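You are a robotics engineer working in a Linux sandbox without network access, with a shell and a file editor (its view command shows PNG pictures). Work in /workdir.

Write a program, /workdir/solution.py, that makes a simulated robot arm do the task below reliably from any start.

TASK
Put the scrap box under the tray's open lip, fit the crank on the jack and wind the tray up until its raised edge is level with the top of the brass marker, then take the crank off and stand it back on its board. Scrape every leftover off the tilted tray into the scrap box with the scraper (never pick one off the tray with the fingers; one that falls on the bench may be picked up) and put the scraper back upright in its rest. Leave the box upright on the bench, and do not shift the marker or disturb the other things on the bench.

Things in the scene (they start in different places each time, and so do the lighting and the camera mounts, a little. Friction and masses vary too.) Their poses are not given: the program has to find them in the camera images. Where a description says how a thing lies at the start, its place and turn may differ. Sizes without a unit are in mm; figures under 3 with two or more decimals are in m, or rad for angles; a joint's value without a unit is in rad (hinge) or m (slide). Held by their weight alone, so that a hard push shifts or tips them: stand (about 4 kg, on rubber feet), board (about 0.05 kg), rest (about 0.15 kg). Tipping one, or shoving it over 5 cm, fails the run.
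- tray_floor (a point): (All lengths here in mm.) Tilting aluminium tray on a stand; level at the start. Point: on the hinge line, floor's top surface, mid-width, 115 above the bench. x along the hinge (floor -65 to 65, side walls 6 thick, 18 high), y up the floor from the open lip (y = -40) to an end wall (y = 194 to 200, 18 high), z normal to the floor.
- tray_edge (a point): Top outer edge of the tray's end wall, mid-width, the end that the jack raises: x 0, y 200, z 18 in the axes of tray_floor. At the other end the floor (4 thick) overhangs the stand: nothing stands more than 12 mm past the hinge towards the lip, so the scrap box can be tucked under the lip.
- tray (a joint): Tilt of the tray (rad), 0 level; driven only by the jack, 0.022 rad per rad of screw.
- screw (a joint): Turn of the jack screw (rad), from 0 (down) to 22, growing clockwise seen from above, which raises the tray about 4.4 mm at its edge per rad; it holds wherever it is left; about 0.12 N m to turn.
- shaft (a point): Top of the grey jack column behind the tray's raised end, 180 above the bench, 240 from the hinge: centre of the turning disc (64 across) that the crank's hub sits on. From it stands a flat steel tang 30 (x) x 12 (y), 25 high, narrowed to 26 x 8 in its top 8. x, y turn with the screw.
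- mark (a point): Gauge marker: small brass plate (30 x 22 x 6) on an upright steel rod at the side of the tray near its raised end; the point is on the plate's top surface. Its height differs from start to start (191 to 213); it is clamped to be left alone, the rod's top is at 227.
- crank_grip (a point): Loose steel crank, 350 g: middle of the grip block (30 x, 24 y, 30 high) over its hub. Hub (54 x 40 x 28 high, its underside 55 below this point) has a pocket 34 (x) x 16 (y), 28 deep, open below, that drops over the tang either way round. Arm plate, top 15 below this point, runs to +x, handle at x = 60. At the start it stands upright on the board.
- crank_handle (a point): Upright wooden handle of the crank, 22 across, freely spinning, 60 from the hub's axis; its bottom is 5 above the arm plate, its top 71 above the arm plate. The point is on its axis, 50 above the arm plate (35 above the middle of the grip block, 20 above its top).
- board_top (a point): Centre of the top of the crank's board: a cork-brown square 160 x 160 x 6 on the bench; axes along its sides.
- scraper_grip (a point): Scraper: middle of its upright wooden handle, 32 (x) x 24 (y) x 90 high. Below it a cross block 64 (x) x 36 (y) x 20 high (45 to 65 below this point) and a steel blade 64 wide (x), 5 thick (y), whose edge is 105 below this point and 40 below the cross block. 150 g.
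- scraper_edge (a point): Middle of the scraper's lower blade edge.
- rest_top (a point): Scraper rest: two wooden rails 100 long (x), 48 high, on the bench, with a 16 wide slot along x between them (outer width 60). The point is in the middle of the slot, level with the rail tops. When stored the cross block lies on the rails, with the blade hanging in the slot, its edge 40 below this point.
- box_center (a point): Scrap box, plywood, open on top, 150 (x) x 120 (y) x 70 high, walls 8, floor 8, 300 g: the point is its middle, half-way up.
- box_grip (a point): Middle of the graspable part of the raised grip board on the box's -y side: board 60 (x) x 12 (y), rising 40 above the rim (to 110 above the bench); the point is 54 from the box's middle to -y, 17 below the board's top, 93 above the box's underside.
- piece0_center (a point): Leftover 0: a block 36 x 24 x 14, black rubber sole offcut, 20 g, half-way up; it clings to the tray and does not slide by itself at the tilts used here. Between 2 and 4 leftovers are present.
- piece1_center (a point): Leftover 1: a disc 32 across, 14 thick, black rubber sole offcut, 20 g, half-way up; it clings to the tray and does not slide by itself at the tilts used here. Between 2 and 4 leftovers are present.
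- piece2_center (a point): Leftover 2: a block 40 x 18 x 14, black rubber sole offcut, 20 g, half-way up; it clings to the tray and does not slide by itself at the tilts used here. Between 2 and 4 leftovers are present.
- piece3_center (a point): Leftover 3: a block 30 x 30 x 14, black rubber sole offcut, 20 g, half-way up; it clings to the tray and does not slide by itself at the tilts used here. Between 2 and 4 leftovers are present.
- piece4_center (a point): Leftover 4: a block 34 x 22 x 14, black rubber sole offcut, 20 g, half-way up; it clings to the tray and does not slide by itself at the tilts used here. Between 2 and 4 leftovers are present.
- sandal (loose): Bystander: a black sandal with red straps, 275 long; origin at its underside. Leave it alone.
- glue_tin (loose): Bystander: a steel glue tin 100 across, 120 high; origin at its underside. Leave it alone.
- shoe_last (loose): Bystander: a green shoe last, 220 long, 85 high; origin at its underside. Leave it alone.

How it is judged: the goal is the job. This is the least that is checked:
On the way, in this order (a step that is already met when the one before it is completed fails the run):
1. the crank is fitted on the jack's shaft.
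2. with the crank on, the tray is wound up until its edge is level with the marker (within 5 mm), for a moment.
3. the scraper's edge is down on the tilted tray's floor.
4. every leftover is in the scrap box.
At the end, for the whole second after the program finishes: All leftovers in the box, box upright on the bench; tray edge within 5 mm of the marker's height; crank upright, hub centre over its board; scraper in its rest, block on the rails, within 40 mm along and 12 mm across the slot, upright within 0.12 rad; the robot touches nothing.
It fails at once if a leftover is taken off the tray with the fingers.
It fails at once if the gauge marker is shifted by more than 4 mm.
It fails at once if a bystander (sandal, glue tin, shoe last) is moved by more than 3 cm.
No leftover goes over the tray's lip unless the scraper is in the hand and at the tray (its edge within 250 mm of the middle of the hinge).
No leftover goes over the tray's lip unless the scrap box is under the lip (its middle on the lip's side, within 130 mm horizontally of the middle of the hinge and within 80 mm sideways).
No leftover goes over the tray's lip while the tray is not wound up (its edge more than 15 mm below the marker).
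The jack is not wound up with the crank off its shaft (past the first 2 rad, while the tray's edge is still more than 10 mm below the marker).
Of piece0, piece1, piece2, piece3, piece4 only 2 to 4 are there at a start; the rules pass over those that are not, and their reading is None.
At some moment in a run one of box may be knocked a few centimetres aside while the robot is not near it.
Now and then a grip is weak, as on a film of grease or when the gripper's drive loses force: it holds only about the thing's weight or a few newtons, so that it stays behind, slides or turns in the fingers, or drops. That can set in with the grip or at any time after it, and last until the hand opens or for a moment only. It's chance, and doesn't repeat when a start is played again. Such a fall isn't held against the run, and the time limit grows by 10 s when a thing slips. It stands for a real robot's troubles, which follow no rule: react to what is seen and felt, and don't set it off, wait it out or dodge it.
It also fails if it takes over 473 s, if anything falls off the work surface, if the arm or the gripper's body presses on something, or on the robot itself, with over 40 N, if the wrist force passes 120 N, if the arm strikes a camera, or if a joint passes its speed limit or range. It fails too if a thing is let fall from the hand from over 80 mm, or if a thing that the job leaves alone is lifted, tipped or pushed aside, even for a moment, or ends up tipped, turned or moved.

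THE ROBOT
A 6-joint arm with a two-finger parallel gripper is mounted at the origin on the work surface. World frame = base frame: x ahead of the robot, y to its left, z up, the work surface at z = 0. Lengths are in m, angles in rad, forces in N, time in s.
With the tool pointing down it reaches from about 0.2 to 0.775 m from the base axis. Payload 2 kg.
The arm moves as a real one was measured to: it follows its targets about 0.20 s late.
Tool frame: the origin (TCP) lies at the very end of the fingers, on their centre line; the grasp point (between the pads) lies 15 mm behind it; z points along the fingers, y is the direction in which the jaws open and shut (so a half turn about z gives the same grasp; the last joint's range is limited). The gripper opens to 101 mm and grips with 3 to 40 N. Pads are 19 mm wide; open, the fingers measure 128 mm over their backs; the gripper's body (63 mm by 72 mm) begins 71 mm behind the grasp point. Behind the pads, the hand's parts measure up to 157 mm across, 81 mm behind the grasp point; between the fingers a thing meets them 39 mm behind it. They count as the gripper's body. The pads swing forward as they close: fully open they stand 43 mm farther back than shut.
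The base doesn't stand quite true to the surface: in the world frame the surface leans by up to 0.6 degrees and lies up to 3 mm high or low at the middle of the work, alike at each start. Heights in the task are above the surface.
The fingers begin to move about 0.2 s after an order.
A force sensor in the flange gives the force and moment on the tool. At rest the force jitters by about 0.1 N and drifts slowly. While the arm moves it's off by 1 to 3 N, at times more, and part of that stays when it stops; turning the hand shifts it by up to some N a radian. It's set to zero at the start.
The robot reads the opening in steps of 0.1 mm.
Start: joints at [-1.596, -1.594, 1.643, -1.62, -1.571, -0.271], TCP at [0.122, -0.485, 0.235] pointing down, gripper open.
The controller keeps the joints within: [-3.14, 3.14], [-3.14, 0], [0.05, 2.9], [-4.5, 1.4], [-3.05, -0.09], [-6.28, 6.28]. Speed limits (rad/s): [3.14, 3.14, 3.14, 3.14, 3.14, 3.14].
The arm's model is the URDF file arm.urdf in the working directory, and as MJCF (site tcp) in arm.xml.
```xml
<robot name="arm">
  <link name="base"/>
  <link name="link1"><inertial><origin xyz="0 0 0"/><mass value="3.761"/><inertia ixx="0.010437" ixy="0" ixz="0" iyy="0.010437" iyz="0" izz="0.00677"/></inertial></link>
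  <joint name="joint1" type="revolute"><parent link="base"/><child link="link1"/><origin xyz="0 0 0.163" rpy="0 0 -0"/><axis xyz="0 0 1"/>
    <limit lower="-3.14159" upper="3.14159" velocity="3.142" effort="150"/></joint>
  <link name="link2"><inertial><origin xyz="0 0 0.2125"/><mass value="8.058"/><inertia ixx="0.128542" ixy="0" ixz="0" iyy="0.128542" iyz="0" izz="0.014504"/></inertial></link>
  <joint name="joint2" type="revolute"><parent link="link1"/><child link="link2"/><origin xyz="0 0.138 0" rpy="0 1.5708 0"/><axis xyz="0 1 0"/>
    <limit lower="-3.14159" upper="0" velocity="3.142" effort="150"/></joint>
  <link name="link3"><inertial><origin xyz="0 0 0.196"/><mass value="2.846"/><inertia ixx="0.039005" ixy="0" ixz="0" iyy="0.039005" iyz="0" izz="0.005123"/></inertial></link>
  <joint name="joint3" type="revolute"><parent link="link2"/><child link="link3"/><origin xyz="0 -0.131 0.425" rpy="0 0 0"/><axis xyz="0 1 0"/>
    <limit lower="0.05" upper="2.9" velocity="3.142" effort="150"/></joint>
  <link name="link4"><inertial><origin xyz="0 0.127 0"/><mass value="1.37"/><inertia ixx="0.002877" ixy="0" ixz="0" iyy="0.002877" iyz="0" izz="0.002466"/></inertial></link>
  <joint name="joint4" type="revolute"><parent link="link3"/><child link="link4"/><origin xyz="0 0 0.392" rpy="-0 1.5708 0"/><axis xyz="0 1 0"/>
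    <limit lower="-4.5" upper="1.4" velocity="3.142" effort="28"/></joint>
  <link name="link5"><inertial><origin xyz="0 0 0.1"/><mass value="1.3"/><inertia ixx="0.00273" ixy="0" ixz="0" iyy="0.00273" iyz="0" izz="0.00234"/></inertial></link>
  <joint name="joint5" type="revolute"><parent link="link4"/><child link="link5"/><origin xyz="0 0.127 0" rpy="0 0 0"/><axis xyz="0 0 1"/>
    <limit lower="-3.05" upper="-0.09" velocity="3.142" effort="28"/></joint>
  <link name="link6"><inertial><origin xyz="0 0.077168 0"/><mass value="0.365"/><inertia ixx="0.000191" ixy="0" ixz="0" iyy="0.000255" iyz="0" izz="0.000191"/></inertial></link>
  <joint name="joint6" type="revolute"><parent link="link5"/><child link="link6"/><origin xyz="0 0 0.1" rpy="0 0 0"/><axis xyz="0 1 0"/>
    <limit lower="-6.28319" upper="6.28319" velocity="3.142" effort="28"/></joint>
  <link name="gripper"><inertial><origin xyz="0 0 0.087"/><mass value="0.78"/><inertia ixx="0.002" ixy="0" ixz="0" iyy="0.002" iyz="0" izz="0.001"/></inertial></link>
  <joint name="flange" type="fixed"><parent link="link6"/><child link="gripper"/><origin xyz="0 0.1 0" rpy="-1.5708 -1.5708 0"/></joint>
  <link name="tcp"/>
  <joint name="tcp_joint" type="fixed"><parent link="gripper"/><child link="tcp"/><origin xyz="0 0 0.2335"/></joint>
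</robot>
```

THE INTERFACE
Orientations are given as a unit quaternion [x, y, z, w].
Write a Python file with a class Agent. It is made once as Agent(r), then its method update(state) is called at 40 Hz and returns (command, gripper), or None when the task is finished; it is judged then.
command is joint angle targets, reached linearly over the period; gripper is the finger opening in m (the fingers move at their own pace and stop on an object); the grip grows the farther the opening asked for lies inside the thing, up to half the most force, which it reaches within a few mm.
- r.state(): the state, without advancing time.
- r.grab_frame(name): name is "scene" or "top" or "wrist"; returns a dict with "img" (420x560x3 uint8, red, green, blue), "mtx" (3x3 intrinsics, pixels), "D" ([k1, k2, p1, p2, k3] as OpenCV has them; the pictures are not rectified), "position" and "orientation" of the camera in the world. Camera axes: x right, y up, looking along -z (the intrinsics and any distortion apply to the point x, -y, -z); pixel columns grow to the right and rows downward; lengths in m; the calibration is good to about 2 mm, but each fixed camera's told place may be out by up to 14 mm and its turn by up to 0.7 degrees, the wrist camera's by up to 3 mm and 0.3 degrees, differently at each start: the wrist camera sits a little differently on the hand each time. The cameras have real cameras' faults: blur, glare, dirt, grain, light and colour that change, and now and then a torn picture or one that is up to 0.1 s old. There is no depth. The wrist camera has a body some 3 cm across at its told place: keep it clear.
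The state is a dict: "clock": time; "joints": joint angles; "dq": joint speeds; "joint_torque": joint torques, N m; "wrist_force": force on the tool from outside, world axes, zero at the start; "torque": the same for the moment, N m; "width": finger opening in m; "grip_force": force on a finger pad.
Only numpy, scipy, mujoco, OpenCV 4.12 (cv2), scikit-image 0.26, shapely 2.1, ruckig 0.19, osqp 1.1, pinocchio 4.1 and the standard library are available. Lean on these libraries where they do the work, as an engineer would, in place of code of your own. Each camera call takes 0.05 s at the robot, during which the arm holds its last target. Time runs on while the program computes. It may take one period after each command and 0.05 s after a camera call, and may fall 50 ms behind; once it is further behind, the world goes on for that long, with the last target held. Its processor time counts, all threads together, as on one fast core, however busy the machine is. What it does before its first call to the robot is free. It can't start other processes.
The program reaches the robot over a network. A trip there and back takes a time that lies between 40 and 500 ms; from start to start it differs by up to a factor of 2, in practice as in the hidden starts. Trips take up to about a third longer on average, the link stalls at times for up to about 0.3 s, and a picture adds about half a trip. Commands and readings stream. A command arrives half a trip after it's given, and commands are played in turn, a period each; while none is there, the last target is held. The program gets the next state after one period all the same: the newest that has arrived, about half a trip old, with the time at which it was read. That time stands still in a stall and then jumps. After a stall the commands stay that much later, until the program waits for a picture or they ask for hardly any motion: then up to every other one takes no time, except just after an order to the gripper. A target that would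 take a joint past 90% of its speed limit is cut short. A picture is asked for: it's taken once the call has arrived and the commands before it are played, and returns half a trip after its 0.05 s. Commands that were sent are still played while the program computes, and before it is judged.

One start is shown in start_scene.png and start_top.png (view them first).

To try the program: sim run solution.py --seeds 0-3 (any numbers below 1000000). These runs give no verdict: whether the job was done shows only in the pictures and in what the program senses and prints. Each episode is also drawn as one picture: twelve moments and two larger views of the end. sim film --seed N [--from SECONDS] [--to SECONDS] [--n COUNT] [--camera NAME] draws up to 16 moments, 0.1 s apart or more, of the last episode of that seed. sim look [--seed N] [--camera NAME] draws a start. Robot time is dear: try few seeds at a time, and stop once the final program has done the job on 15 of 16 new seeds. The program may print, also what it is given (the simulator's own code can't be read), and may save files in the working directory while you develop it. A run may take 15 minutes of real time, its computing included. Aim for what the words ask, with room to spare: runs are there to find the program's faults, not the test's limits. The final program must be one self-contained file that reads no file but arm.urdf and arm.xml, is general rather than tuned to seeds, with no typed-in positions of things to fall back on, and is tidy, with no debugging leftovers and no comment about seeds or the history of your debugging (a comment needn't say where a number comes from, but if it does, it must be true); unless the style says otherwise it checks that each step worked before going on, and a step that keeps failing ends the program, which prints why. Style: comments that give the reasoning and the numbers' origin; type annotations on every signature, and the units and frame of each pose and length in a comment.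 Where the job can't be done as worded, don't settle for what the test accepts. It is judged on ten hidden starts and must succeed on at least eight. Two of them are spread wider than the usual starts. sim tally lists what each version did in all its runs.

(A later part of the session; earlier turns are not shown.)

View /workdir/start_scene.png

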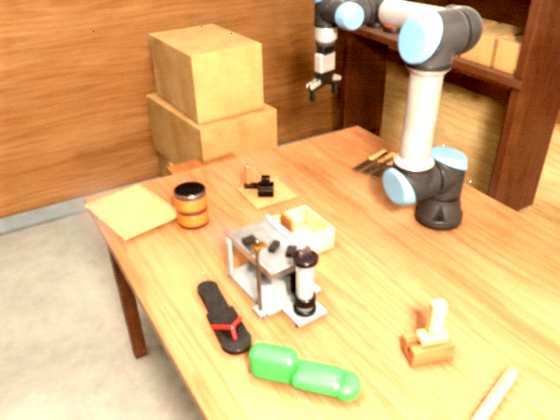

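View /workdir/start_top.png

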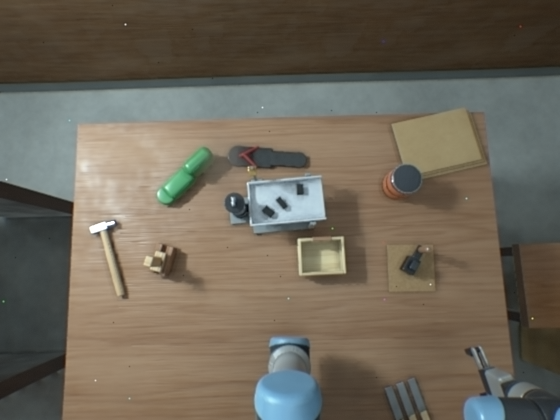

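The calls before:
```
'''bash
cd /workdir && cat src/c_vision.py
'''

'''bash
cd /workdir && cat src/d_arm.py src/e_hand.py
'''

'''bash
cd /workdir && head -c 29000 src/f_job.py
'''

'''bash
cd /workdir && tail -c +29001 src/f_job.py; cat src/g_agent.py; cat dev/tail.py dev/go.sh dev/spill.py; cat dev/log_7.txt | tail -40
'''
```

```text
# ---------------------------------------------------------------------------- vision

# How far a fit may move a thing: 1 sigma of shift (m) and turn (rad) in its own axes; 0 is fixed.
ON_BENCH = (0.02, 0.02, 0.003, 0, 0, 0.3)
SLIDING = (0.02, 0.02, 0, 0, 0, 0.3)
ALONG_SLOT = (0.01, 0.002, 0, 0, 0, 0.03)
STAND_FREE = (0.02, 0.02, 0.003, 0.005, 0.005, 0.3)  # the bench leans by up to 0.01
ANY_WAY = (0.02, 0.02, 0.02, 0.3, 0.3, 0.3)
IN_FINGERS = (0.01, 0.0003, 0.01, 0.003, 0.3, 0.003)  # jaws along y leave x, z and the turn about y
MOUNT_FREE = (0.002, 0.002, 0.002, 0.003, 0.003, 0.003)  # the stated 3 mm and 0.3 degrees
EDGE_HALF = 4.0  # slope per pixel that counts as half an edge; the wood's grain has about 1


# Points (m, thing's frame) on or in the grey or black parts of things.
GREY_SPOTS = {
    "tray": np.array(list(product((-50, 0, 50), (-25, 30, 90, 180), (0,)))) * MM,
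    "crank": np.array([*product((-18, 0, 18), (-10, 10), (30,)), (36, 0, 38), (0, 0, 62)]) * MM,
    "leftover": np.array([(-6, 0, 10), (6, 0, 10)]) * MM,
}
@dataclass
class View:
    """One undistorted wrist picture."""
    image: Array  # float32, red, green, blue
    tones: Array  # the colours, mixed and scaled so that the background's slopes are about 1
    matrix: Array  # intrinsics, pixels
    camera: Pose  # as told, with OpenCV's axes
    hand: Pose
    width: float  # finger opening, m


def make_view(frame: dict[str, Any], hand: Pose, width: float) -> View:
    camera = pose(frame["position"], Rotation.from_quat(frame["orientation"]).as_rotvec())
    clean = cv2.medianBlur(np.ascontiguousarray(frame["img"]), 3)  # drops hot pixels and grain
    grid = cv2.initUndistortRectifyMap(frame["mtx"], frame["D"], None, frame["mtx"],
                                       clean.shape[1::-1], cv2.CV_32FC1)
    image = cv2.GaussianBlur(sample(clean.astype(np.float32), np.dstack(grid)), (0, 0), 0.8)
    # Grain and shadows change brightness, materials change hue too. Whitening the slopes of the
    # picture's plain parts (above the hand) brings out the latter, whatever the light.
    tones = np.log(image + 60)
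    top = tones[:len(tones) * 2 // 3]
    slopes = np.vstack([(top[2::4, ::4][:69] - top[:-2:4, ::4][:69]).reshape(-1, 3),
                        (top[::4, 2::4][:, :139] - top[::4, :-2:4][:, :139]).reshape(-1, 3)]) / 2
    size = np.linalg.norm(slopes, axis=1)
    spread, axes = np.linalg.eigh(np.cov(slopes[size < np.percentile(size, 85)].T))
    tones = tones @ (axes / np.sqrt(spread + 0.04 * spread.max())).astype(np.float32)
    return View(image, tones, frame["mtx"], camera @ pose(rotvec=(np.pi, 0, 0)), hand, width)


def sample(image: Array, pixels: Array) -> Array:
    """Image values at an (n, m, 2) array of column, row positions."""
    return cv2.remap(image, pixels.astype(np.float32), None, cv2.INTER_LINEAR,
                     borderMode=cv2.BORDER_REPLICATE)


def project(matrix: Array, points: Array) -> Array:
    """Pixels of points (m) given in the camera's frame."""
    return points[..., :2] / np.maximum(points[..., 2:], MM) * matrix.diagonal()[:2] + matrix[:2, 2]


def in_frame(view: View, pixels: Array, margin: float = 6) -> Array:
    return np.all((pixels > margin) & (pixels < np.array(view.image.shape[1::-1]) - margin), axis=-1)


def level_grid(xs: Array, ys: Array, z: float) -> Array:
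    """Points (m) of a grid at one height, indexed by x, then y."""
    return np.dstack([*np.meshgrid(xs, ys, indexing="ij"), np.full((len(xs), len(ys)), z)])


def edge_worth(slope: Array) -> Array:
    """0 to 1; levels off, so that many fair edges count for more than a few glaring ones."""
    return slope**2 / (slope**2 + EDGE_HALF**2)


@dataclass
class Match:
    """One thing's edge samples in one view, and the picture's edges nearest to them."""
    name: str
    view: View
    points: Array  # m, thing's frame
    normals: Array  # unit, in the picture
    found: Array  # pixels along the normals
    weights: Array
    worth: Array  # how much of an edge the picture has right at each sample


class Scene:
    """Where the things are believed to be, and the fitting of that belief to pictures."""

    def __init__(self) -> None:
        self.twin = Twin()
        self.local: dict[str, Pose] = {"mount": np.eye(4)}  # in the parent's frame
        self.parent: dict[str, str] = {}

    def world(self, name: str, hand: Pose | None = None) -> Pose:
        parent = self.parent.get(name)
        if parent is None:
            return self.local[name].copy()
        return (hand if parent == "hand" else self.world(parent)) @ self.local[name]

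    def put(self, name: str, where: Pose, parent: str | None = None) -> None:
        """Record a thing's pose: in the world, or in the tool frame if parent is "hand"."""
        self.local[name] = where
        self.parent.pop(name, None)
        if parent:
            self.parent[name] = parent

    def camera(self, view: View) -> Pose:
        """The told camera pose, corrected for how the camera really sits on the hand."""
        return view.camera @ self.local["mount"]

    def standing(self) -> dict[str, Pose]:
        """The poses of all known things that are not in the hand."""
        return {n: self.world(n) for n in self.local if n in SHAPES and self.parent.get(n) != "hand"}

    def arrange(self, hand: Pose, width: float) -> None:
        things = {n: self.world(n, hand) for n in self.local if n in SHAPES}
        self.twin.arrange(things | hand_parts(hand, width))

    def pixels(self, view: View, name: str, points: Array) -> Array:
        """Pixels of points (m) given in a thing's frame."""
        to_camera = inv(self.camera(view)) @ self.world(name, view.hand)
        return project(view.matrix, apply(to_camera, points))

    def match(self, view: View, name: str, reach: float) -> Match | None:
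        """Pair a thing's visible edge samples with picture edges about reach pixels off at most."""
        where, eye = self.world(name, view.hand), self.camera(view)[:3, 3]
        outlines = [outline_samples(s, apply(inv(where), eye))
                    for s in SHAPES[name] if s.is_round]
        points, tangents = map(np.vstack, zip(CREASES[name], *outlines))
        pixels = self.pixels(view, name, points)
        along = self.pixels(view, name, points + tangents * MM) - pixels
        length = np.linalg.norm(along, axis=1)
        keep = in_frame(view, pixels) & (length > 0.25 * length.max())  # end-on edges say nothing
        keep &= self.twin.in_sight(eye, apply(where, points))
        if keep.sum() < 8:
            return None
        points, pixels, along = points[keep], pixels[keep], along[keep] / length[keep, None]
        normals = along[:, ::-1] * (1, -1)
        steps = np.arange(-int(4 * reach) - 9, int(4 * reach) + 10) / 2
        line = pixels[:, None] + steps[:, None] * normals[:, None]
        profile = sum(sample(view.tones, line + k * along[:, None]) for k in (-1.5, 0, 1.5)) / 3
        slope = np.linalg.norm(profile[:, 6:-4] - profile[:, 4:-6], axis=2)
        before, here, after = slope[:, :-2], slope[:, 1:-1], slope[:, 2:]
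        peaks = edge_worth(here) * ((here >= before) & (here > after))
        offsets = steps[6:-6] + (before - after) / (4 * np.minimum(before - 2 * here + after, -1e-6))
        # Blur spills light into the dark side. Measured against the models, an edge shows 2.2
        # pixels towards the dark per unit of log contrast, and about 1.1 pixels at most.
        light = np.log(sample(view.image, line).mean(axis=2) + 1)
        offsets = np.clip(offsets + np.clip(2.2 * (light[:, 12:] - light[:, :-12]), -1.1, 1.1), -30, 30)
        best = np.arange(len(points)), (peaks * np.exp(-0.5 * (offsets / reach) ** 2)).argmax(axis=1)
        worth = (peaks * np.exp(-0.5 * (offsets / 1.2) ** 2)).max(axis=1)
        found = np.sum(pixels * normals, axis=1) + offsets[best]
        return Match(name, view, points, normals, found, peaks[best], worth)

    def matches(self, views: Sequence[View], names: Iterable[str], reach: float) -> list[Match]:
        out = []
        for view in views:
            self.arrange(view.hand, view.width)
            out += [m for name in names if (m := self.match(view, name, reach))]
        return out

    def support(self, views: Sequence[View], names: Iterable[str]) -> float:
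        """Share (0 to 1) of the things' visible edges that the pictures bear out."""
        found = self.matches(views, names, 1.5)
        worth = np.concatenate([[], *(m.worth for m in found)])
        return float(worth.sum() / (len(worth) + 25))  # a few samples in sight prove little

    def fit(self, views: Sequence[View], free: dict[str, Sequence[float]],
            reaches: Sequence[float] = (5, 4, 3, 2, 2, 1.5, 1.5), also: Sequence[str] = ()) -> float:
        """Move the free things onto the pictures' edges and return their support.

        Each round pairs the edges anew, within a shrinking reach (pixels), and takes one robust
        Gauss-Newton step. Things in `also` are matched too, but only move with their parents.
        """
        names = [n for n in free if n in SHAPES] + list(also)
        sigma = np.array(list(free.values()), float)
        start = [self.local[n] for n in free]
        x = np.zeros(np.count_nonzero(sigma))  # in sigmas

        def misses(at: Array, pairs: Sequence[Match]) -> Array:
            change = np.zeros_like(sigma)
            change[sigma > 0] = at * sigma[sigma > 0]
            for name, first, d in zip(free, start, change):
                self.local[name] = first @ pose(d[:3], d[3:])
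            return np.concatenate([np.sum(self.pixels(m.view, m.name, m.points) * m.normals, axis=1)
                                   - m.found for m in pairs])

        for reach in reaches:
            pairs = self.matches(views, names, reach)
            if not pairs:
                return 0.0
            miss = misses(x, pairs)
            jac = np.array([misses(x + 1e-3 * e, pairs) - miss for e in np.eye(len(x))]).T / 1e-3
            # Neighbouring samples share their errors, so about four count as one measurement.
            trust, step = np.concatenate([m.weights for m in pairs]) / 4, np.zeros_like(x)
            for _ in range(4):
                weighted = jac.T * (trust / (1 + ((miss + jac @ step) / (0.6 * reach)) ** 2))
                step = -np.linalg.solve(weighted @ jac + np.eye(len(x)), weighted @ miss + x)
            x += step
            misses(x, pairs)
        return self.support(views, names)

    def greyness(self, views: Sequence[View], name: str) -> float:
        """1 if a thing's grey parts are where the pictures are grey, 0 if they are like the wood."""
        def redness(colours: Array) -> Array:
            return (colours[..., 0] - colours[..., 2]) / (colours[..., 0] + colours[..., 2] + 1)

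        spots, shares = GREY_SPOTS[name], []
        for view in views:
            pixels = self.pixels(view, name, spots)
            if (seen := in_frame(view, pixels)).any():
                wood = np.percentile(redness(view.image[:280:8, ::8]), 70)
                shares.append(np.clip(1.3 - redness(sample(view.image, pixels[None, seen]))[0] / wood, 0, 1))
        return float(np.concatenate(shares).mean()) if shares else 0.0

    def green_thing(self, views: Sequence[View]) -> Pose | None:
        """The shoe last's pose on the bench, from the only green in the scene."""
        grid = level_grid(np.arange(0.2, 0.95, 4 * MM), np.arange(-0.7, 0.7, 4 * MM), 40 * MM)
        total, seen = np.zeros(grid.shape[:2]), np.zeros(grid.shape[:2])
        for view in views:
            pixels = project(view.matrix, apply(inv(self.camera(view)), grid))
            red, green, blue = sample(view.image, pixels).transpose(2, 0, 1)
            valid = in_frame(view, pixels) & (sample(self.hand_mask(view), pixels) == 0)
            total += valid * (green - np.maximum(red, blue)) / (green + 10)
            seen += valid
        greenness = cv2.blur(total / np.maximum(seen, 1), (3, 3))
        green_parts = greenness > max(0.03, 0.45 * greenness.max())
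        count, labels, stats, _ = cv2.connectedComponentsWithStats(green_parts.astype(np.uint8))
        if count < 2:
            return None
        points = grid[labels == 1 + stats[1:, cv2.CC_STAT_AREA].argmax()][:, :2]
        if len(points) < 100:
            return None
        along = np.linalg.svd(points - points.mean(axis=0), full_matrices=False)[2][0]
        return pose((*points.mean(axis=0), 0), (0, 0, np.arctan2(along[1], along[0])))

    def level_edges(self, views: Sequence[View], grid: Array, bins: int) -> Array:
        """Evidence, per direction, for edges lying in the plane of a grid of points (m, world)."""
        total, seen = np.zeros((bins, *grid.shape[:2]), np.float32), np.zeros(grid.shape[:2], np.float32)
        for view in views:
            pixels = project(view.matrix, apply(inv(self.camera(view)), grid))
            valid = in_frame(view, pixels) & (sample(self.hand_mask(view), pixels) == 0)
            flat = sample(view.tones, pixels)
            dx, dy = (cv2.Sobel(flat, -1, *order, scale=1 / 8) for order in ((0, 1), (1, 0)))
            xx, yy, xy = (np.einsum("ijk,ijk->ij", a, b) for a, b in ((dx, dx), (dy, dy), (dx, dy)))
            worth = edge_worth(np.sqrt(xx + yy) / 1.5) * valid  # a grid cell spans about 1.5 pixels
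            across = np.arctan2(2 * xy, xx - yy)  # twice the direction of the colour's slope
            cos, sin = worth * np.cos(across), worth * np.sin(across)
            for k in range(bins):  # edges that run the wrong way count against
                total[k] -= cos * np.cos(2 * np.pi * k / bins) + sin * np.sin(2 * np.pi * k / bins)
            seen += valid
        return total / np.maximum(seen, 1)

    def hand_mask(self, view: View) -> Array:
        """1 where the hand fills the picture."""
        mask = np.zeros(view.image.shape[:2], np.uint8)
        for name, where in hand_parts(view.hand, view.width).items():
            for s in SHAPES[name]:
                corners = s.centre + s.half * np.array(list(product((-1, 1), repeat=3)))
                corners[:, 2] = np.maximum(corners[:, 2], -0.14)  # keep in front of the lens
                in_camera = apply(inv(self.camera(view)) @ where, corners)
                hull = cv2.convexHull(project(view.matrix, in_camera).astype(np.int32))
                cv2.fillConvexPoly(mask, hull, 1)
        return cv2.dilate(mask, np.ones((9, 9), np.uint8))

    def candidates(self, views: Sequence[View], layouts: Sequence[dict[str, Pose]], ground: Pose,
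                   area: Sequence[float], count: int, overlap: float = 2.5 * MM) -> list[dict[str, Pose]]:
        """For each layout (things' poses about an origin on the ground), its likeliest places.

        The edges that show from above are slid and turned over the area (x0, x1, y0, y1; m, in
        the ground's frame), in pictures rectified to each edge's own height. Places that run
        deeper than overlap (m) into a known thing are left out.
        """
        cell, storey, bins, found = 3 * MM, 6 * MM, 16, []
        known = {n: where for n, where in self.standing().items() if n not in layouts[0]}
        outlines = []
        for layout in layouts:
            self.twin.arrange(layout)
            points = np.vstack([apply(p, CREASES[n][0]) for n, p in layout.items()])
            tangents = np.vstack([CREASES[n][1] @ p[:3, :3].T for n, p in layout.items()])
            keep = (np.abs(tangents[:, 2]) < 0.9) & self.twin.in_sight(np.array([0, 0, 3.0]), points)
            keep = np.flatnonzero(keep)[::max(1, keep.sum() // 100)]
            outlines.append((points[keep], np.arctan2(tangents[keep, 1], tangents[keep, 0])))
        pad = int(max(np.linalg.norm(p[:, :2], axis=1).max() for p, _ in outlines) / cell) + 2
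        xs, ys = (np.arange(lo - pad * cell, hi + pad * cell, cell) for lo, hi in (area[:2], area[2:]))
        nx, ny = len(xs) - 2 * pad, len(ys) - 2 * pad
        yaws = np.linspace(-np.pi, np.pi, int(np.clip(3.2 * pad, 60, 180)), endpoint=False)
        maps: dict[float, Array] = {}
        for layout, (points, heading) in zip(layouts, outlines):
            levels = np.round(points[:, 2] / storey) * storey
            for z in set(levels) - set(maps):
                maps[z] = self.level_edges(views, apply(ground, level_grid(xs, ys, z)), bins)
            score = np.zeros((len(yaws), nx, ny), np.float32)
            for sheet, yaw in zip(score, yaws):
                cells = np.round(apply(pose(rotvec=(0, 0, yaw)), points)[:, :2] / cell).astype(int) + pad
                directions = np.round((heading + yaw) / np.pi * bins).astype(int) % bins
                for z, k, (i, j) in zip(levels, directions, cells):
                    sheet += maps[z][k, i:i + nx, j:j + ny]
            best_near = maximum_filter(score, (5, 7, 7), mode=("wrap", "nearest", "nearest"))
            peaks = np.argwhere(score == best_near)
            places = (ground @ pose((xs[i + pad], ys[j + pad], 0), (0, 0, yaws[k]))
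                      for k, i, j in peaks[np.argsort(-score[tuple(peaks.T)])[:20 * count]])
            placed = ({n: at @ p for n, p in layout.items()} for at in places)
            found += islice((p for p in placed if clearance(p, known) > -overlap), count)
        return found

    def choose(self, views: Sequence[View], starts: Sequence[dict[str, Pose]],
               free: dict[str, Sequence[float]], fits: int = 99) -> float:
        """Fit from each start (poses in the parents' frames), keep the best, return its support.

        If there are more starts than fits, those that the pictures support least are passed over.
        """
        def rate(start: dict[str, Pose], reaches: Sequence[float]) -> tuple[float, dict[str, Pose]]:
            self.local.update(start)
            support = self.fit(views, free, reaches, [n for n in start if n not in free])
            support *= np.prod([self.greyness(views, n) for n in start if n in GREY_SPOTS])
            return float(support), {n: self.local[n] for n in start}

        if len(starts) > fits:
            starts = sorted(starts, key=lambda start: -rate(start, ())[0])[:fits]
        support, best = max((rate(start, (3, 2, 2, 1.5)) for start in starts), key=lambda r: r[0])
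        self.local.update(best)
        return support

    def dark_patches(self, views: Sequence[View], plane: Pose, area: Sequence[float]) -> list[Pose]:
        """Dark patches of a leftover's size in an area (x0, x1, y0, y1; m) of a plane.

        Their poses are in the plane's frame, x along their length. Darkness is the mean over the
        views that see a point, so that glare or the hand's shadow in one counts for little.
        """
        flat = level_grid(np.arange(*area[:2], 2 * MM), np.arange(*area[2:], 2 * MM), MM)
        grid, total, counts = apply(plane, flat), 0.0, 0
        for view in views:
            self.arrange(view.hand, view.width)
            pixels = project(view.matrix, apply(inv(self.camera(view)), grid))
            seen = self.twin.in_sight(self.camera(view)[:3, 3], grid.reshape(-1, 3)).reshape(grid.shape[:2])
            seen &= in_frame(view, pixels) & (sample(self.hand_mask(view), pixels) == 0)
            seen = cv2.erode(seen.astype(np.uint8), np.ones((3, 3), np.uint8)) > 0
            light = cv2.GaussianBlur(sample(view.image, pixels).mean(axis=2), (0, 0), 1.0) * seen
            # Closing over 54 mm fills in anything of a leftover's size with the floor around it.
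            floor = cv2.morphologyEx(light, cv2.MORPH_CLOSE, np.ones((27, 27), np.uint8))
            total, counts = total + seen * (1 - (light + 1) / (floor + 1)), counts + seen
        # On the tray, shadows measured up to 0.2 and leftovers 0.3 to 0.7; none is under 14 mm wide.
        dark = (total / np.maximum(counts, 1) > 0.23).astype(np.uint8)
        count, labels = cv2.connectedComponents(cv2.morphologyEx(dark, cv2.MORPH_OPEN, np.ones((6, 6), np.uint8)))
        patches = []
        for label in range(1, count):
            centre, (a, b), degrees = cv2.minAreaRect(flat[labels == label][:, :2].astype(np.float32))
            patches.append(pose((*centre, 0), (0, 0, np.radians(degrees + (90 if a < b else 0)))))
        return patches
```

```text
# ---------------------------------------------------------------------------- arm

class Unreachable(Setback):
    """A pose or path outside what the arm can do."""


OPEN = 0.101  # m, the widest opening
JOINT_LOW = np.array([-3.1, -3.1, 0.25, -4.4, -2.95, -6.1])  # rad; inside the controller's limits,
JOINT_HIGH = np.array([3.1, -0.05, 2.55, 1.3, -0.2, 6.1])  # and off a straight or folded elbow
BASE_ROOM = 0.27  # m from the base's axis that the flange keeps, so that the hand misses the shoulder
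JOINT_SPEED = 1.9  # rad/s, 60% of the limit
JOINT_ACCELERATION = 4.0  # rad/s^2
STIFFNESS = 9 / MM  # N/m, measured with the blade on the tray


class Line:
    """A straight tool path: even shift, even swing of the tool axis, even spin about it."""

    def __init__(self, start: Pose, goal: Pose, extra_spin: float = 0.0) -> None:
        self.start, self.shift = start, goal[:3, 3] - start[:3, 3]
        between = inv(start) @ goal
        spin = np.arctan2(between[1, 0] - between[0, 1], between[0, 0] + between[1, 1])
        self.swing = turn_of(between @ pose(rotvec=(0, 0, -spin)))
        self.spin = spin + extra_spin
        self.length = float(np.linalg.norm(self.shift))
        # m: roughly how far the outermost part of the hand or its load travels
        self.sweep = self.length + 0.13 * abs(self.spin) + 0.2 * float(np.linalg.norm(self.swing))

    def __call__(self, share: float) -> Pose:
        out = self.start @ pose(rotvec=share * self.swing) @ pose(rotvec=(0, 0, share * self.spin))
        out[:3, 3] += share * self.shift
        return out


def progress(speed: float, acceleration: float) -> Array:
    """Shares from 0 to 1, one per period, within a speed (1/s) and an acceleration (1/s^2)."""
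    wanted, course = InputParameter(1), Trajectory(1)
    wanted.target_position = [1.0]
    wanted.max_velocity, wanted.max_acceleration = [speed], [acceleration]
    wanted.max_jerk = [acceleration / 0.15]
    Ruckig(1).calculate(wanted, course)
    count = int(np.ceil(course.duration / PERIOD))
    return np.array([course.at_time(t)[0][0] for t in np.linspace(0, course.duration, count + 1)[1:]])


class Arm:
    """Targets for the arm and the fingers, and the moves that change them."""

    def __init__(self, robot: Any) -> None:
        self.robot = robot
        self.model = mujoco.MjModel.from_xml_path("arm.xml")
        self.data = mujoco.MjData(self.model)
        self.state: dict[str, Any] = robot.state()
        self.joints = np.array(self.state["joints"], float)
        self.hand: Pose = self.forward(self.joints)  # the target, which the arm follows late
        self.opening = OPEN
        self.held_width: float | None = None  # m, watched while something is held
        self.lens: Pose = np.eye(4)  # the wrist camera in the tool frame; set by each picture

    def forward(self, joints: Array) -> Pose:
        self.data.qpos[:] = joints
        mujoco.mj_kinematics(self.model, self.data)
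        out = np.eye(4)
        out[:3, :3], out[:3, 3] = self.data.site_xmat[0].reshape(3, 3), self.data.site_xpos[0]
        return out

    def solve(self, goal: Pose, joints: Array) -> Array:
        """Joint angles for a tool pose, by Newton steps from nearby ones."""
        jac, joints = np.zeros((6, 6)), joints.copy()
        for _ in range(25):
            now = self.forward(joints)
            turn = cv2.Rodrigues(goal[:3, :3] @ now[:3, :3].T)[0].ravel()
            error = np.concatenate([goal[:3, 3] - now[:3, 3], turn])
            if np.abs(error).max() < 2e-5:
                roomy = np.linalg.norm(self.data.body("gripper").xpos[:2]) > BASE_ROOM
                if roomy and np.all((joints > JOINT_LOW) & (joints < JOINT_HIGH)):
                    return joints
                break
            mujoco.mj_comPos(self.model, self.data)
            mujoco.mj_jacSite(self.model, self.data, jac[:3], jac[3:], 0)
            joints += np.clip(np.linalg.solve(jac, error), -0.4, 0.4)
        raise Unreachable(f"the arm cannot reach {np.round(goal[:3, 3], 3)}")

    def reaches(self, goal: Pose) -> bool:
        try:
            self.trace(self.line(self.hand, goal, self.joints), self.joints, 6)
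        except Unreachable:
            return False
        return True

    def trace(self, path: Callable[[float], Pose], joints: Array, count: int = 12) -> Array:
        """Joint angles at count + 1 even places along a path that begins at the given ones."""
        out = [joints]
        for share in np.linspace(0, 1, count + 1)[1:]:
            out.append(self.solve(path(share), out[-1]))
        return np.array(out)

    @staticmethod
    def line(start: Pose, goal: Pose, joints: Array) -> Line:
        """The straight path, spinning the long way round if the last joint would run out."""
        short = Line(start, goal)
        slew = wrap(np.arctan2(goal[1, 3], goal[0, 3]) - np.arctan2(start[1, 3], start[0, 3]))
        last = joints[5] + short.spin + slew
        return Line(start, goal, -2 * np.pi * np.sign(last)) if abs(last) > 5.5 else short

    def measured(self) -> Pose:
        return self.forward(self.state["joints"])

    def tick(self, hand: Pose | None = None) -> Step:
        """One control period. A thing that falls or twists shows as a change of the opening."""
        if hand is not None:
            self.joints, self.hand = self.solve(hand, self.joints), hand
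        yield
        if self.held_width is not None and abs(self.state["width"] - self.held_width) > 2.5 * MM:
            self.held_width = None
            raise Setback(f"the grip was lost: the opening changed to {self.state['width'] / MM:.0f} mm")

    def wait(self, seconds: float) -> Step:
        for _ in range(round(seconds / PERIOD)):
            yield from self.tick()

    def settle(self) -> Step:
        """Wait until the readings, which come late, show the arm at its target (1.5 s at most)."""
        for _ in range(60):
            yield from self.tick()
            if self.arrived():
                return

    def arrived(self) -> bool:
        return bool(np.abs(self.state["joints"] - self.joints).max() < 6e-4)  # rad, about 0.3 mm

    def force(self) -> Step:
        """The wrist force (N, world axes) at rest, averaged over 0.15 s."""
        yield from self.settle()
        readings = []
        for _ in range(6):
            yield from self.tick()
            readings.append(self.state["wrist_force"])
        return np.mean(readings, axis=0)

    def shares(self, path: Line, speed: float, acceleration: float) -> Array:
        rate = max(np.abs(np.diff(self.trace(path, self.joints), axis=0)).max() * 12, 1e-3)
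        length = max(path.length, 1e-4)
        gentle = min(1.0, acceleration)  # a gentle move is gentle in its turning too
        return progress(min(speed / length, JOINT_SPEED * gentle**0.5 / rate),
                        min(acceleration / length, JOINT_ACCELERATION * gentle / rate))

    def move(self, goal: Pose, speed: float = 0.4, acceleration: float = 1.0) -> Step:
        """Go straight to a tool pose, within a speed (m/s) and an acceleration (m/s^2)."""
        path = self.line(self.hand, goal, self.joints)
        if path.sweep > 1e-5:
            for share in self.shares(path, speed, acceleration):
                yield from self.tick(path(share))

    def feel(self, goal: Pose, speed: float, limit: float, rest_on: bool = False) -> Step:
        """Go straight towards a tool pose until the force changes by limit (N); returns whether it did.

        The news comes up to a second late, so the arm then goes back to where the force was read.
        A light tool slides in the fingers meanwhile; to rest it on what it met, the arm backs off
        only as far as the force still calls for. The sensor's offset is taken anew each time.
        """
        rest = yield from self.force()
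        path = Line(self.hand, goal)
        for share in [*self.shares(path, speed, 0.3), *[1.0] * 40]:
            yield from self.tick(path(share))
            if np.linalg.norm(self.state["wrist_force"] - rest) > limit:
                back = self.measured()[:3, 3] - self.hand[:3, 3]
                if rest_on:
                    yield from self.wait(0.5)
                    pressing = np.linalg.norm((yield from self.force()) - rest)
                    back = -path.shift / path.length * max(0.0, pressing - limit) / STIFFNESS
                yield from self.move(pose(back) @ self.hand, 0.05)
                return True
            if share == 1.0 and self.arrived():
                break
        return False

    def open(self, width: float) -> Step:
        """Set the opening (m) and wait until it is read back (3 s at most)."""
        self.held_width, self.opening = None, width
        for _ in range(120):
            yield from self.tick()
            if abs(self.state["width"] - width) < 3 * MM:
                return

    def fingers_at_rest(self) -> Step:
        """Wait until the fingers read as shut to their target or stopped on something (3 s at most)."""
        recent: deque[float] = deque(maxlen=14)  # longer than a stall of the link
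        for _ in range(120):
            yield from self.tick()
            recent.append(self.state["width"])
            stopped = self.state["grip_force"] > 0.5 or recent[-1] < self.opening + MM
            if stopped and len(recent) == recent.maxlen and np.ptp(recent) < 0.3 * MM:
                return

    def close_on(self, width: float, slack: float) -> Step:
        """Grip something width (m) thick, give or take slack (m); returns whether it was there."""
        self.opening = max(0.0, width - slack - 9 * MM)  # well past where the grip has its full force
        yield from self.fingers_at_rest()
        if abs(self.state["width"] - width) > slack:
            return False
        self.held_width = self.state["width"]
        return True

    def picture(self) -> Step:
        """A wrist picture. It is taken when the commands are played, so only the lag is waited out."""
        yield from self.wait(0.45)
        view = make_view(self.robot.grab_frame("wrist"), self.hand, self.robot.state()["width"])
        self.lens = inv(self.hand) @ view.camera
        yield from self.tick()
        return view

    def aimed(self, point: Sequence[float], distance: float, yaw: float, pitch: float = 0.0) -> Pose:
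        """Tool pose that puts a point (m) a distance (m) away, in the picture's free upper part."""
        hand = hand_down((0, 0, 0), yaw, pitch)
        hand[:3, 3] = point - apply(hand @ self.lens, np.array([0, -0.12, 1]) * distance)
        return hand


# ---------------------------------------------------------------------------- finding and handling

WORK_AREA = (0.25, 0.78, -0.55, 0.55)  # x0, x1, y0, y1 (m, world): the reach ahead of the robot
FLIP = pose(rotvec=(np.pi, 0, 0))
HALF_TURN = pose(rotvec=(0, 0, np.pi))
SEEN = 0.27  # least support for a thing to count as found; where it really is, it has 0.35 to 0.6
STAND_OFF = 55 * MM  # along the tool, before and after a grip: clears the deepest one (45 mm)
# The ways a dropped tool may come to lie. The centres of mass (m) are estimated from the shapes.
FALLEN = {
    "crank": resting_poses("crank", (0.012, 0, 0.038)),
    # Also propped on its cross block and blade, or leaning on something such as the box's rim.
    "scraper": resting_poses("scraper", (0, 0, 0.058))[:4] + [
        pose((0, 0, z), (a, 0, 0)) for a, z in ((1.2, 0.002), (1.0, 0.008), (0.75, 0.008), (0.5, 0.008))],
}


@dataclass(frozen=True)
class Grip:
    hand: Pose  # the tool in the thing's frame
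    width: float  # m, the thing's thickness between the pads
    slack: float = 3 * MM  # how far the opening may differ from that

    @property
    def opening(self) -> float:
        """m, on the way in and out: room for errors, yet slim enough to pass close neighbours."""
        return self.width + 20 * MM


def grip_at(point: Sequence[float], width: float, quarters: int = 0, tilt: float = 0.0,
            short: float = 0.0) -> Grip:
    """Grip from above with the pads' middle at a point and a width (mm, thing's frame).

    The jaws shut along y, turned by some quarter turns; the tool tilts (rad) about that line
    and stops short (mm) of the point.
    """
    turned = pose(np.array(point) * MM, (0, 0, quarters * np.pi / 2)) @ pose(rotvec=(0, tilt, 0))
    return Grip(turned @ FLIP @ pose((0, 0, (15 - short) * MM)), width * MM)


def slanted_grips(point: Sequence[float], widths: Sequence[float], most: float = 1.1) -> list[Grip]:
    """Grips at a point, across its widths along y and x (mm), at tilts up to most (rad).

    They stop 8 mm short, since the fingertips would otherwise meet the bench under a lying tool.
    """
    tilts = [tilt for tilt in np.arange(-12, 12) * np.pi / 12 if abs(tilt) < most]
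    return [grip_at(point, widths[k % 2], k, tilt, 8) for k, tilt in product(range(4), tilts)]


# Lists of equally good grips, the preferred list first. A tool that lies over is gripped at a slant,
# so that the hand slants as much the other way once the tool stands.
GRIPS: dict[str, list[list[Grip]]] = {
    # By the grip board, or by a side wall if the board stands too close to the tray.
    "box": [[grip_at((0, -54, 93), 12, quarters) for quarters in (0, 2)],
            [grip_at((x, -5, 56), 8, quarters) for x in (-71, 71) for quarters in (1, 3)]],
    # Fingertips 5 mm above the arm plate; the camera is on the handle's side and sees it well.
    "crank": [[grip_at((0, 0, 58), 24)], slanted_grips((0, 0, 55), (24, 30))],
    # The handle's top stays 9 mm short of the palm. The pads face the way the blade pushes.
    "scraper": [[grip_at((0, 0, 120), 24, quarters) for quarters in (0, 2)],
                slanted_grips((0, 0, 100), (24, 32))],
    # Only ever from the bench; they are 18 to 32 mm across. Slanted to reach under the lip.
    "leftover": [[replace(grip_at((0, 0, z), 30, quarters, tilt), slack=14 * MM)
                  for quarters in range(4) for tilt in tilts] for z, tilts in ((17, (0,)), (20, (-0.5, 0.5)))],
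}
# For a tool that no such grip can get at: grips from any side, to lay it out in the open first.
RELAY_GRIPS = {
    "crank": slanted_grips((0, 0, 56), (24, 30), np.pi) + slanted_grips((0, 0, 15), (40, 54), np.pi),
    "scraper": slanted_grips((0, 0, 82), (24, 32), 2.2) + slanted_grips((0, 0, 125), (24, 32), 2.2)
               + slanted_grips((0, 0, 50), (36, 64), 2.2),
}


def shift_between(a: Pose, b: Pose) -> tuple[float, float]:
    """Distance (m) and angle (rad) between two poses."""
    between = inv(a) @ b
    return float(np.linalg.norm(between[:3, 3])), float(np.linalg.norm(turn_of(between)))


def square_about(point: Sequence[float], half: float) -> tuple[float, float, float, float]:
    """x0, x1, y0, y1 (m) of a square."""
    return point[0] - half, point[0] + half, point[1] - half, point[1] + half


class Handler:
    """Looking, getting about, gripping and setting down: what all parts of the job share."""
< truncated lines 304-376 >
...     corner = direct(turned)
                corner[:3, 3] = direct(share)[:3, 3] - (back, 0, 0)
                ways.append([top, corner, *tail])
            for way in ways:
                if spare(way[1]) >= 0 and clear(way, joints) is not None:
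                    return way
        raise Unreachable(f"no clear way to {np.round(goal[:3, 3], 3)}")

    def travel(self, endings: Sequence[Sequence[Pose]]) -> Step:
        """Go by the lowest clear route through one of the endings (lists of tool poses)."""
        low = min(self.arm.hand[2, 3], endings[0][0][2, 3])
        if not self.held and np.linalg.norm(endings[0][0][:2, 3] - self.arm.hand[:2, 3]) > 0.1:
            low = max(low, 0.18)  # an empty hand crosses above all that lies on the bench
        for goal in self.route(endings, np.arange(low, max(0.48, low + MM), 0.045)):
            yield from self.arm.move(goal, *((0.3, 0.6) if self.held else (0.45, 1.2)))

    def go(self, goal: Pose) -> Step:
        yield from self.travel([[goal]])

    def spin_to(self, hand: Pose) -> float:
        """How far (rad) the tool would turn about itself on the way to a pose."""
        return abs(Line(self.arm.hand, hand).spin)

    # ------------------------------------------------------------------------ looking

    def look(self, point: Sequence[float], distance: float, yaw: float, pitch: float = 0.0) -> Step:
        """A picture of a point (m, world), from farther off or more from above if need be."""
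        self.arm.opening = OPEN
        for farther, lean in product((0, 0.04, 0.09, 0.15), (pitch, pitch / 2, 0.35)):
            goal = self.arm.aimed(point, distance + farther, yaw, lean)
            if self.gap(goal, OPEN, self.scene.standing()) < 20 * MM:
                continue
            try:
                yield from self.go(goal)
            except Unreachable:
                continue
            return (yield from self.arm.picture())
        raise Setback(f"no place from which to look at {np.round(point, 3)}")

    def overview(self) -> Step:
        """Four pictures from high up that cover the work area between them."""
        arm, views = self.arm, []
        arm.opening = OPEN
        yield from arm.move(raised(arm.hand, max(0.0, 0.33 - arm.hand[2, 3])))
        spots = [(0.48, -0.32), (0.54, -0.11), (0.54, 0.11), (0.48, 0.32)]  # m, world
        for x, y in spots if arm.hand[1, 3] < 0 else spots[::-1]:
            yield from arm.move(hand_down((x, y, 0.42), np.pi, -0.15), 0.5, 1.2)
            views.append((yield from arm.picture()))
        return views

    def search(self, views: Sequence[View], name: str, area: Sequence[float],
               hints: Sequence[Pose]) -> float:
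        """Find a loose thing in an area (m, world) or at one of the hints; returns its support."""
        scene = self.scene
        bench = pose((0, 0, self.bench_height((np.mean(area[:2]), np.mean(area[2:])))))
        if name != "box" and (name in self.lost or lean_of(hints[0]) > 0.2):
            layouts, free = [{name: lying} for lying in FALLEN[name]], ANY_WAY
            starts = scene.candidates(views, layouts, bench, area, 5, 8 * MM)
            tray = scene.world("tray")
            if area[0] - 0.1 < tray[0, 3] < area[1] + 0.1 and area[2] - 0.2 < tray[1, 3] < area[3]:
                for height in (0, 10 * MM):  # on the floor, or on the leftovers or a wall
                    starts += scene.candidates(views, layouts[:4], tray @ pose((0, 0, height)),
                                               (-0.06, 0.06, -0.05, 0.19), 3, 8 * MM)
        else:
            # Only the crank stands at more than one height; a known height steadies the others' fits.
            free = ON_BENCH if name == "crank" else SLIDING
            height = hints[0][2, 3] if name == "crank" else bench[2, 3] + (name == "scraper") * 8 * MM
            hints = [pose((*h[:2, 3], height), (0, 0, yaw_of(h))) for h in hints]
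            starts = scene.candidates(views, [{name: pose()}], pose((0, 0, height)), area, 6, 5 * MM)
        # The box looks much the same turned round, the more so under the lip; no knock turns it so far.
        turns = (0, np.pi) if name == "box" and name not in self.gripped else (0,)
        if name == "box" and name in self.gripped:
            starts = [s for s in starts if shift_between(s[name], hints[0])[1] < np.pi / 2]
        scene.choose(views, [{name: hint} for hint in hints] + starts, {name: free}, 16)
        # A fit can catch on the wrong side of a wall or a rail, so it is tried from around as well.
        best, steps = scene.world(name), (0, -7 * MM, 7 * MM)
        around = [{name: best @ pose((x, y, 0), (0, 0, a))} for x, y, a in product(steps, steps, turns)]
        return scene.choose(views, around, {name: free})

    def close_views(self, name: str) -> Step:
        """Close pictures of a thing, the last from the side that it is gripped from."""
        where = self.scene.world(name)
        point, views = apply(where, BOUNDS[name].centre), []
        yaw = yaw_of(min((where @ g.hand for g in GRIPS[name][0]), key=self.spin_to))
        if name == "box":
            return [(yield from self.look(point, 0.34, yaw))]
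        turn = np.copysign(np.pi / 2, wrap(yaw_of(self.arm.hand) - yaw))
        for heading in (yaw + turn, yaw):
            views.append((yield from self.look(point, 0.28, heading)))
        return views

    def locate(self, name: str) -> Step:
        """Measure a loose thing's pose closely, searching for it if need be; returns the pictures."""
        scene, last_known = self.scene, self.scene.world(name)
        for attempt in range(0 if name not in self.lost else 1, 3):
            if attempt:  # first around where it was, then all over the work area
                self.lost.add(name)
                if attempt == 1:
                    views = []
                    for side in (-0.09, 0.09):
                        spot = (last_known[0, 3], last_known[1, 3] + side, 0.05)
                        views.append((yield from self.look(spot, 0.45, np.pi, -0.1)))
                else:
                    views = yield from self.overview()
                area = square_about(last_known[:3, 3], 0.17) if attempt == 1 else WORK_AREA
                below = [raised(last_known, -drop) for drop in np.arange(0, 0.06, 0.008)]
                self.search(views, name, area, [*below, self.picked_from])
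            views = yield from self.close_views(name)
            believed = scene.world(name)
            area = square_about(believed[:3, 3], 0.07 if name == "box" or attempt else 0.03)
            support = self.search(views, name, area, [believed])
            if support > SEEN:
                if name in self.lost and lean_of(scene.world(name)) < 0.15:  # it stands after all
                    self.lost.discard(name)
                    self.search(views, name, square_about(believed[:3, 3], 0.01), [scene.world(name)])
                self.lost.discard(name)
                return views
            self.say(f"the {name} is not where it was expected")
        raise Failure(f"the {name} is nowhere to be seen")

    def box_has_stayed(self, view: View, ratio: float = 1.3) -> bool:
        """Whether a picture leaves the box where it is believed to be; if not, the belief moves.

        Only part of the box shows from close by, so another place counts only if its support is
        ratio times as high and it is farther off than a fit that has caught the wrong side of a wall.
        """
        scene, box = self.scene, self.scene.world("box")
        there = scene.choose([view], [{"box": box}], {"box": (0.002, 0.002, 0, 0, 0, 0.02)})
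        elsewhere = self.search([view], "box", square_about(box[:3, 3], 0.06), [box])
        if elsewhere > ratio * there and np.linalg.norm(scene.world("box")[:2, 3] - box[:2, 3]) > 10 * MM:
            return False
        scene.put("box", box)
        return True

    # ------------------------------------------------------------------------ gripping

    def usable(self, name: str, where: Pose, grips: Sequence[Grip]) -> Iterator[Grip]:
        """The grips that have room and reach on a thing at a pose, the least slanted first."""
        others = {n: at for n, at in self.scene.standing().items() if n != name}

        def effort(grip: Grip) -> float:
            slants = [lean_of(at @ grip.hand @ FLIP) for at in (where, np.eye(4))]
            return max(slants[0], min(slants[1], 1.1)) + 0.1 * slants[0] + 0.02 * self.spin_to(where @ grip.hand)

        for grip in sorted(grips, key=effort):
            hand = where @ grip.hand
            way_in = (hand @ pose((0, 0, -back)) for back in np.linspace(0, STAND_OFF, 5))
            if (lean_of(hand @ FLIP) < 1.1 and self.gap(hand, grip.width, others) > 1.5 * MM
                    and all(self.gap(h, grip.opening, others | {name: where}) > 1.5 * MM for h in way_in)
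                    and self.arm.reaches(hand) and self.arm.reaches(hand @ pose((0, 0, -STAND_OFF)))):
                yield grip

    def choose_grip(self, name: str, where: Pose) -> Grip | None:
        preferred, others = GRIPS[name]
        return next(self.usable(name, where, preferred if lean_of(where) < 0.2 else []), None) \
            or next(self.usable(name, where, others), None)

    def plan_relay(self, name: str) -> tuple[Grip, Pose]:
        """A grip on an awkwardly lying tool, and an open place to lay it where it can be stood up from."""
        others = {n: at for n, at in self.scene.standing().items() if n != name}
        # Spots (m, world) between the stand and the robot; the tin's shape serves to test for room.
        spots = sorted(product((0.45, 0.39), np.arange(-3, 4) * 0.07),
                       key=lambda spot: 0.01 * abs(spot[1]) - clearance({"tin": pose((*spot, 0))}, others))
        for grip in self.usable(name, self.scene.world(name), RELAY_GRIPS.get(name, [])):
            for lying, spot, k in product(FALLEN[name][:3], spots[:5], range(8)):
                place = pose((*spot, self.bench_height(spot)), (0, 0, k * np.pi / 4)) @ lying
                if (lean_of(place @ grip.hand @ FLIP) < 1.0 and clearance({name: place}, others) > 20 * MM
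                        and any(self.usable(name, place, [grip])) and self.choose_grip(name, place)):
                    return grip, place
        raise Failure(f"the {name} lies where the fingers cannot get at it")

    def close_at(self, hand: Pose, grip: Grip, what: str) -> Step:
        """Bring the open fingers to a tool pose and shut them on what should be there."""
        arm, self.grip = self.arm, grip
        arm.opening = grip.opening
        yield from self.go(hand @ pose((0, 0, -STAND_OFF)))
        yield from arm.open(grip.opening)
        if what == "box" and not self.box_has_stayed((yield from arm.picture())):
            raise Setback("the box moved while the hand was on its way")
        yield from arm.move(hand, 0.1, 0.5)
        if not (yield from arm.close_on(grip.width, grip.slack)):
            yield from self.let_go()
            raise Setback(f"the fingers did not close on the {what}")

    def take(self, name: str) -> Step:
        """Grip a thing that has just been located, laying it out first if it lies awkwardly."""
        for _ in range(3):
            grip, place = self.choose_grip(name, self.scene.world(name)), None
            if grip is None:
                grip, place = self.plan_relay(name)
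            self.picked_from = self.scene.world(name)
            yield from self.close_at(self.picked_from @ grip.hand, grip, name)
            self.scene.put(name, inv(grip.hand), "hand")
            self.held = name
            self.gripped.add(name)
            if place is None:
                return
            yield from self.arm.move(raised(self.arm.hand, 25 * MM), 0.08, 0.4)
            yield from self.go(raised(self.hand_for(place), 25 * MM))
            yield from self.set_down(place)
            yield from self.locate(name)
        raise Failure(f"the {name} would not lie so that it can be gripped")

    def let_go(self) -> Step:
        """Open the fingers and draw them straight back."""
        if self.held:
            self.scene.put(self.held, self.scene.world(self.held, self.arm.hand))
            self.held = None
        yield from self.arm.open(max(self.grip.opening, self.arm.state["width"] + 10 * MM))
        yield from self.arm.move(self.arm.hand @ pose((0, 0, -STAND_OFF)), 0.15, 0.6)

    def hand_for(self, where: Pose) -> Pose:
        """The tool pose that brings the held thing to a pose."""
        return where @ inv(self.scene.local[self.held])

    def see_load(self, view: View) -> str:
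        """What a picture shows of the held thing: "firm", "slipped" (the belief moves) or "unseen".

        Between flat pads it can only slide in their plane and turn about the line between them.
        """
        scene, name = self.scene, self.held
        believed, pads = scene.local[name], pose((0, 0, -15 * MM))
        # The fit's freedoms are in the thing's axes, and the jaws may shut along its x.
        order = [0, 1, 2, 3, 4, 5] if abs(believed[1, 1]) > 0.7 else [1, 0, 2, 4, 3, 5]
        free = {name: np.array(IN_FINGERS)[order]}
        there = scene.choose([view], [{name: believed}], free)
        near = scene.local[name]
        starts = [{name: pads @ pose((0, 0, z * MM), (0, a, 0)) @ inv(pads) @ inv(self.grip.hand)}
                  for z in range(-10, 41, 5) for a in np.arange(-9, 10) * 0.09]
        elsewhere = scene.choose([view], starts, free, 5)
        if elsewhere < 1.1 * there:
            scene.local[name] = near
        distance, angle = shift_between(believed, scene.local[name])
        unseen = max(there, elsewhere) < 0.6 * SEEN
        if unseen or (distance < 6 * MM and angle < 0.07):  # a firm grip reads within 4.5 mm and 0.03
            scene.local[name] = believed
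            return "unseen" if unseen else "firm"
        return "slipped"

    def check_grip(self) -> Step:
        """Raise a Setback unless one of two pictures shows the load firm; returns that picture."""
        believed = self.scene.local[self.held]
        for _ in range(2):
            self.scene.local[self.held] = believed
            view = yield from self.arm.picture()
            if self.see_load(view) == "firm":
                return view
        raise Setback(f"the {self.held} has slipped in the fingers")

    def lift(self, height: float) -> Step:
        """Raise the load by less (m) than the grip is deep, and check that it has come along."""
        yield from self.arm.move(raised(self.arm.hand, height), 0.08, 0.4)
        yield from self.check_grip()

    def set_down(self, where: Pose) -> Step:
        """Lower the held thing from just above a pose until it bears, and let go."""
        hand = self.hand_for(where)
        yield from self.arm.move(raised(hand, 4.5 * MM), 0.08, 0.4)
        yield from self.arm.feel(raised(hand, -6 * MM), 0.004, 2.5)
        yield from self.let_go()
```

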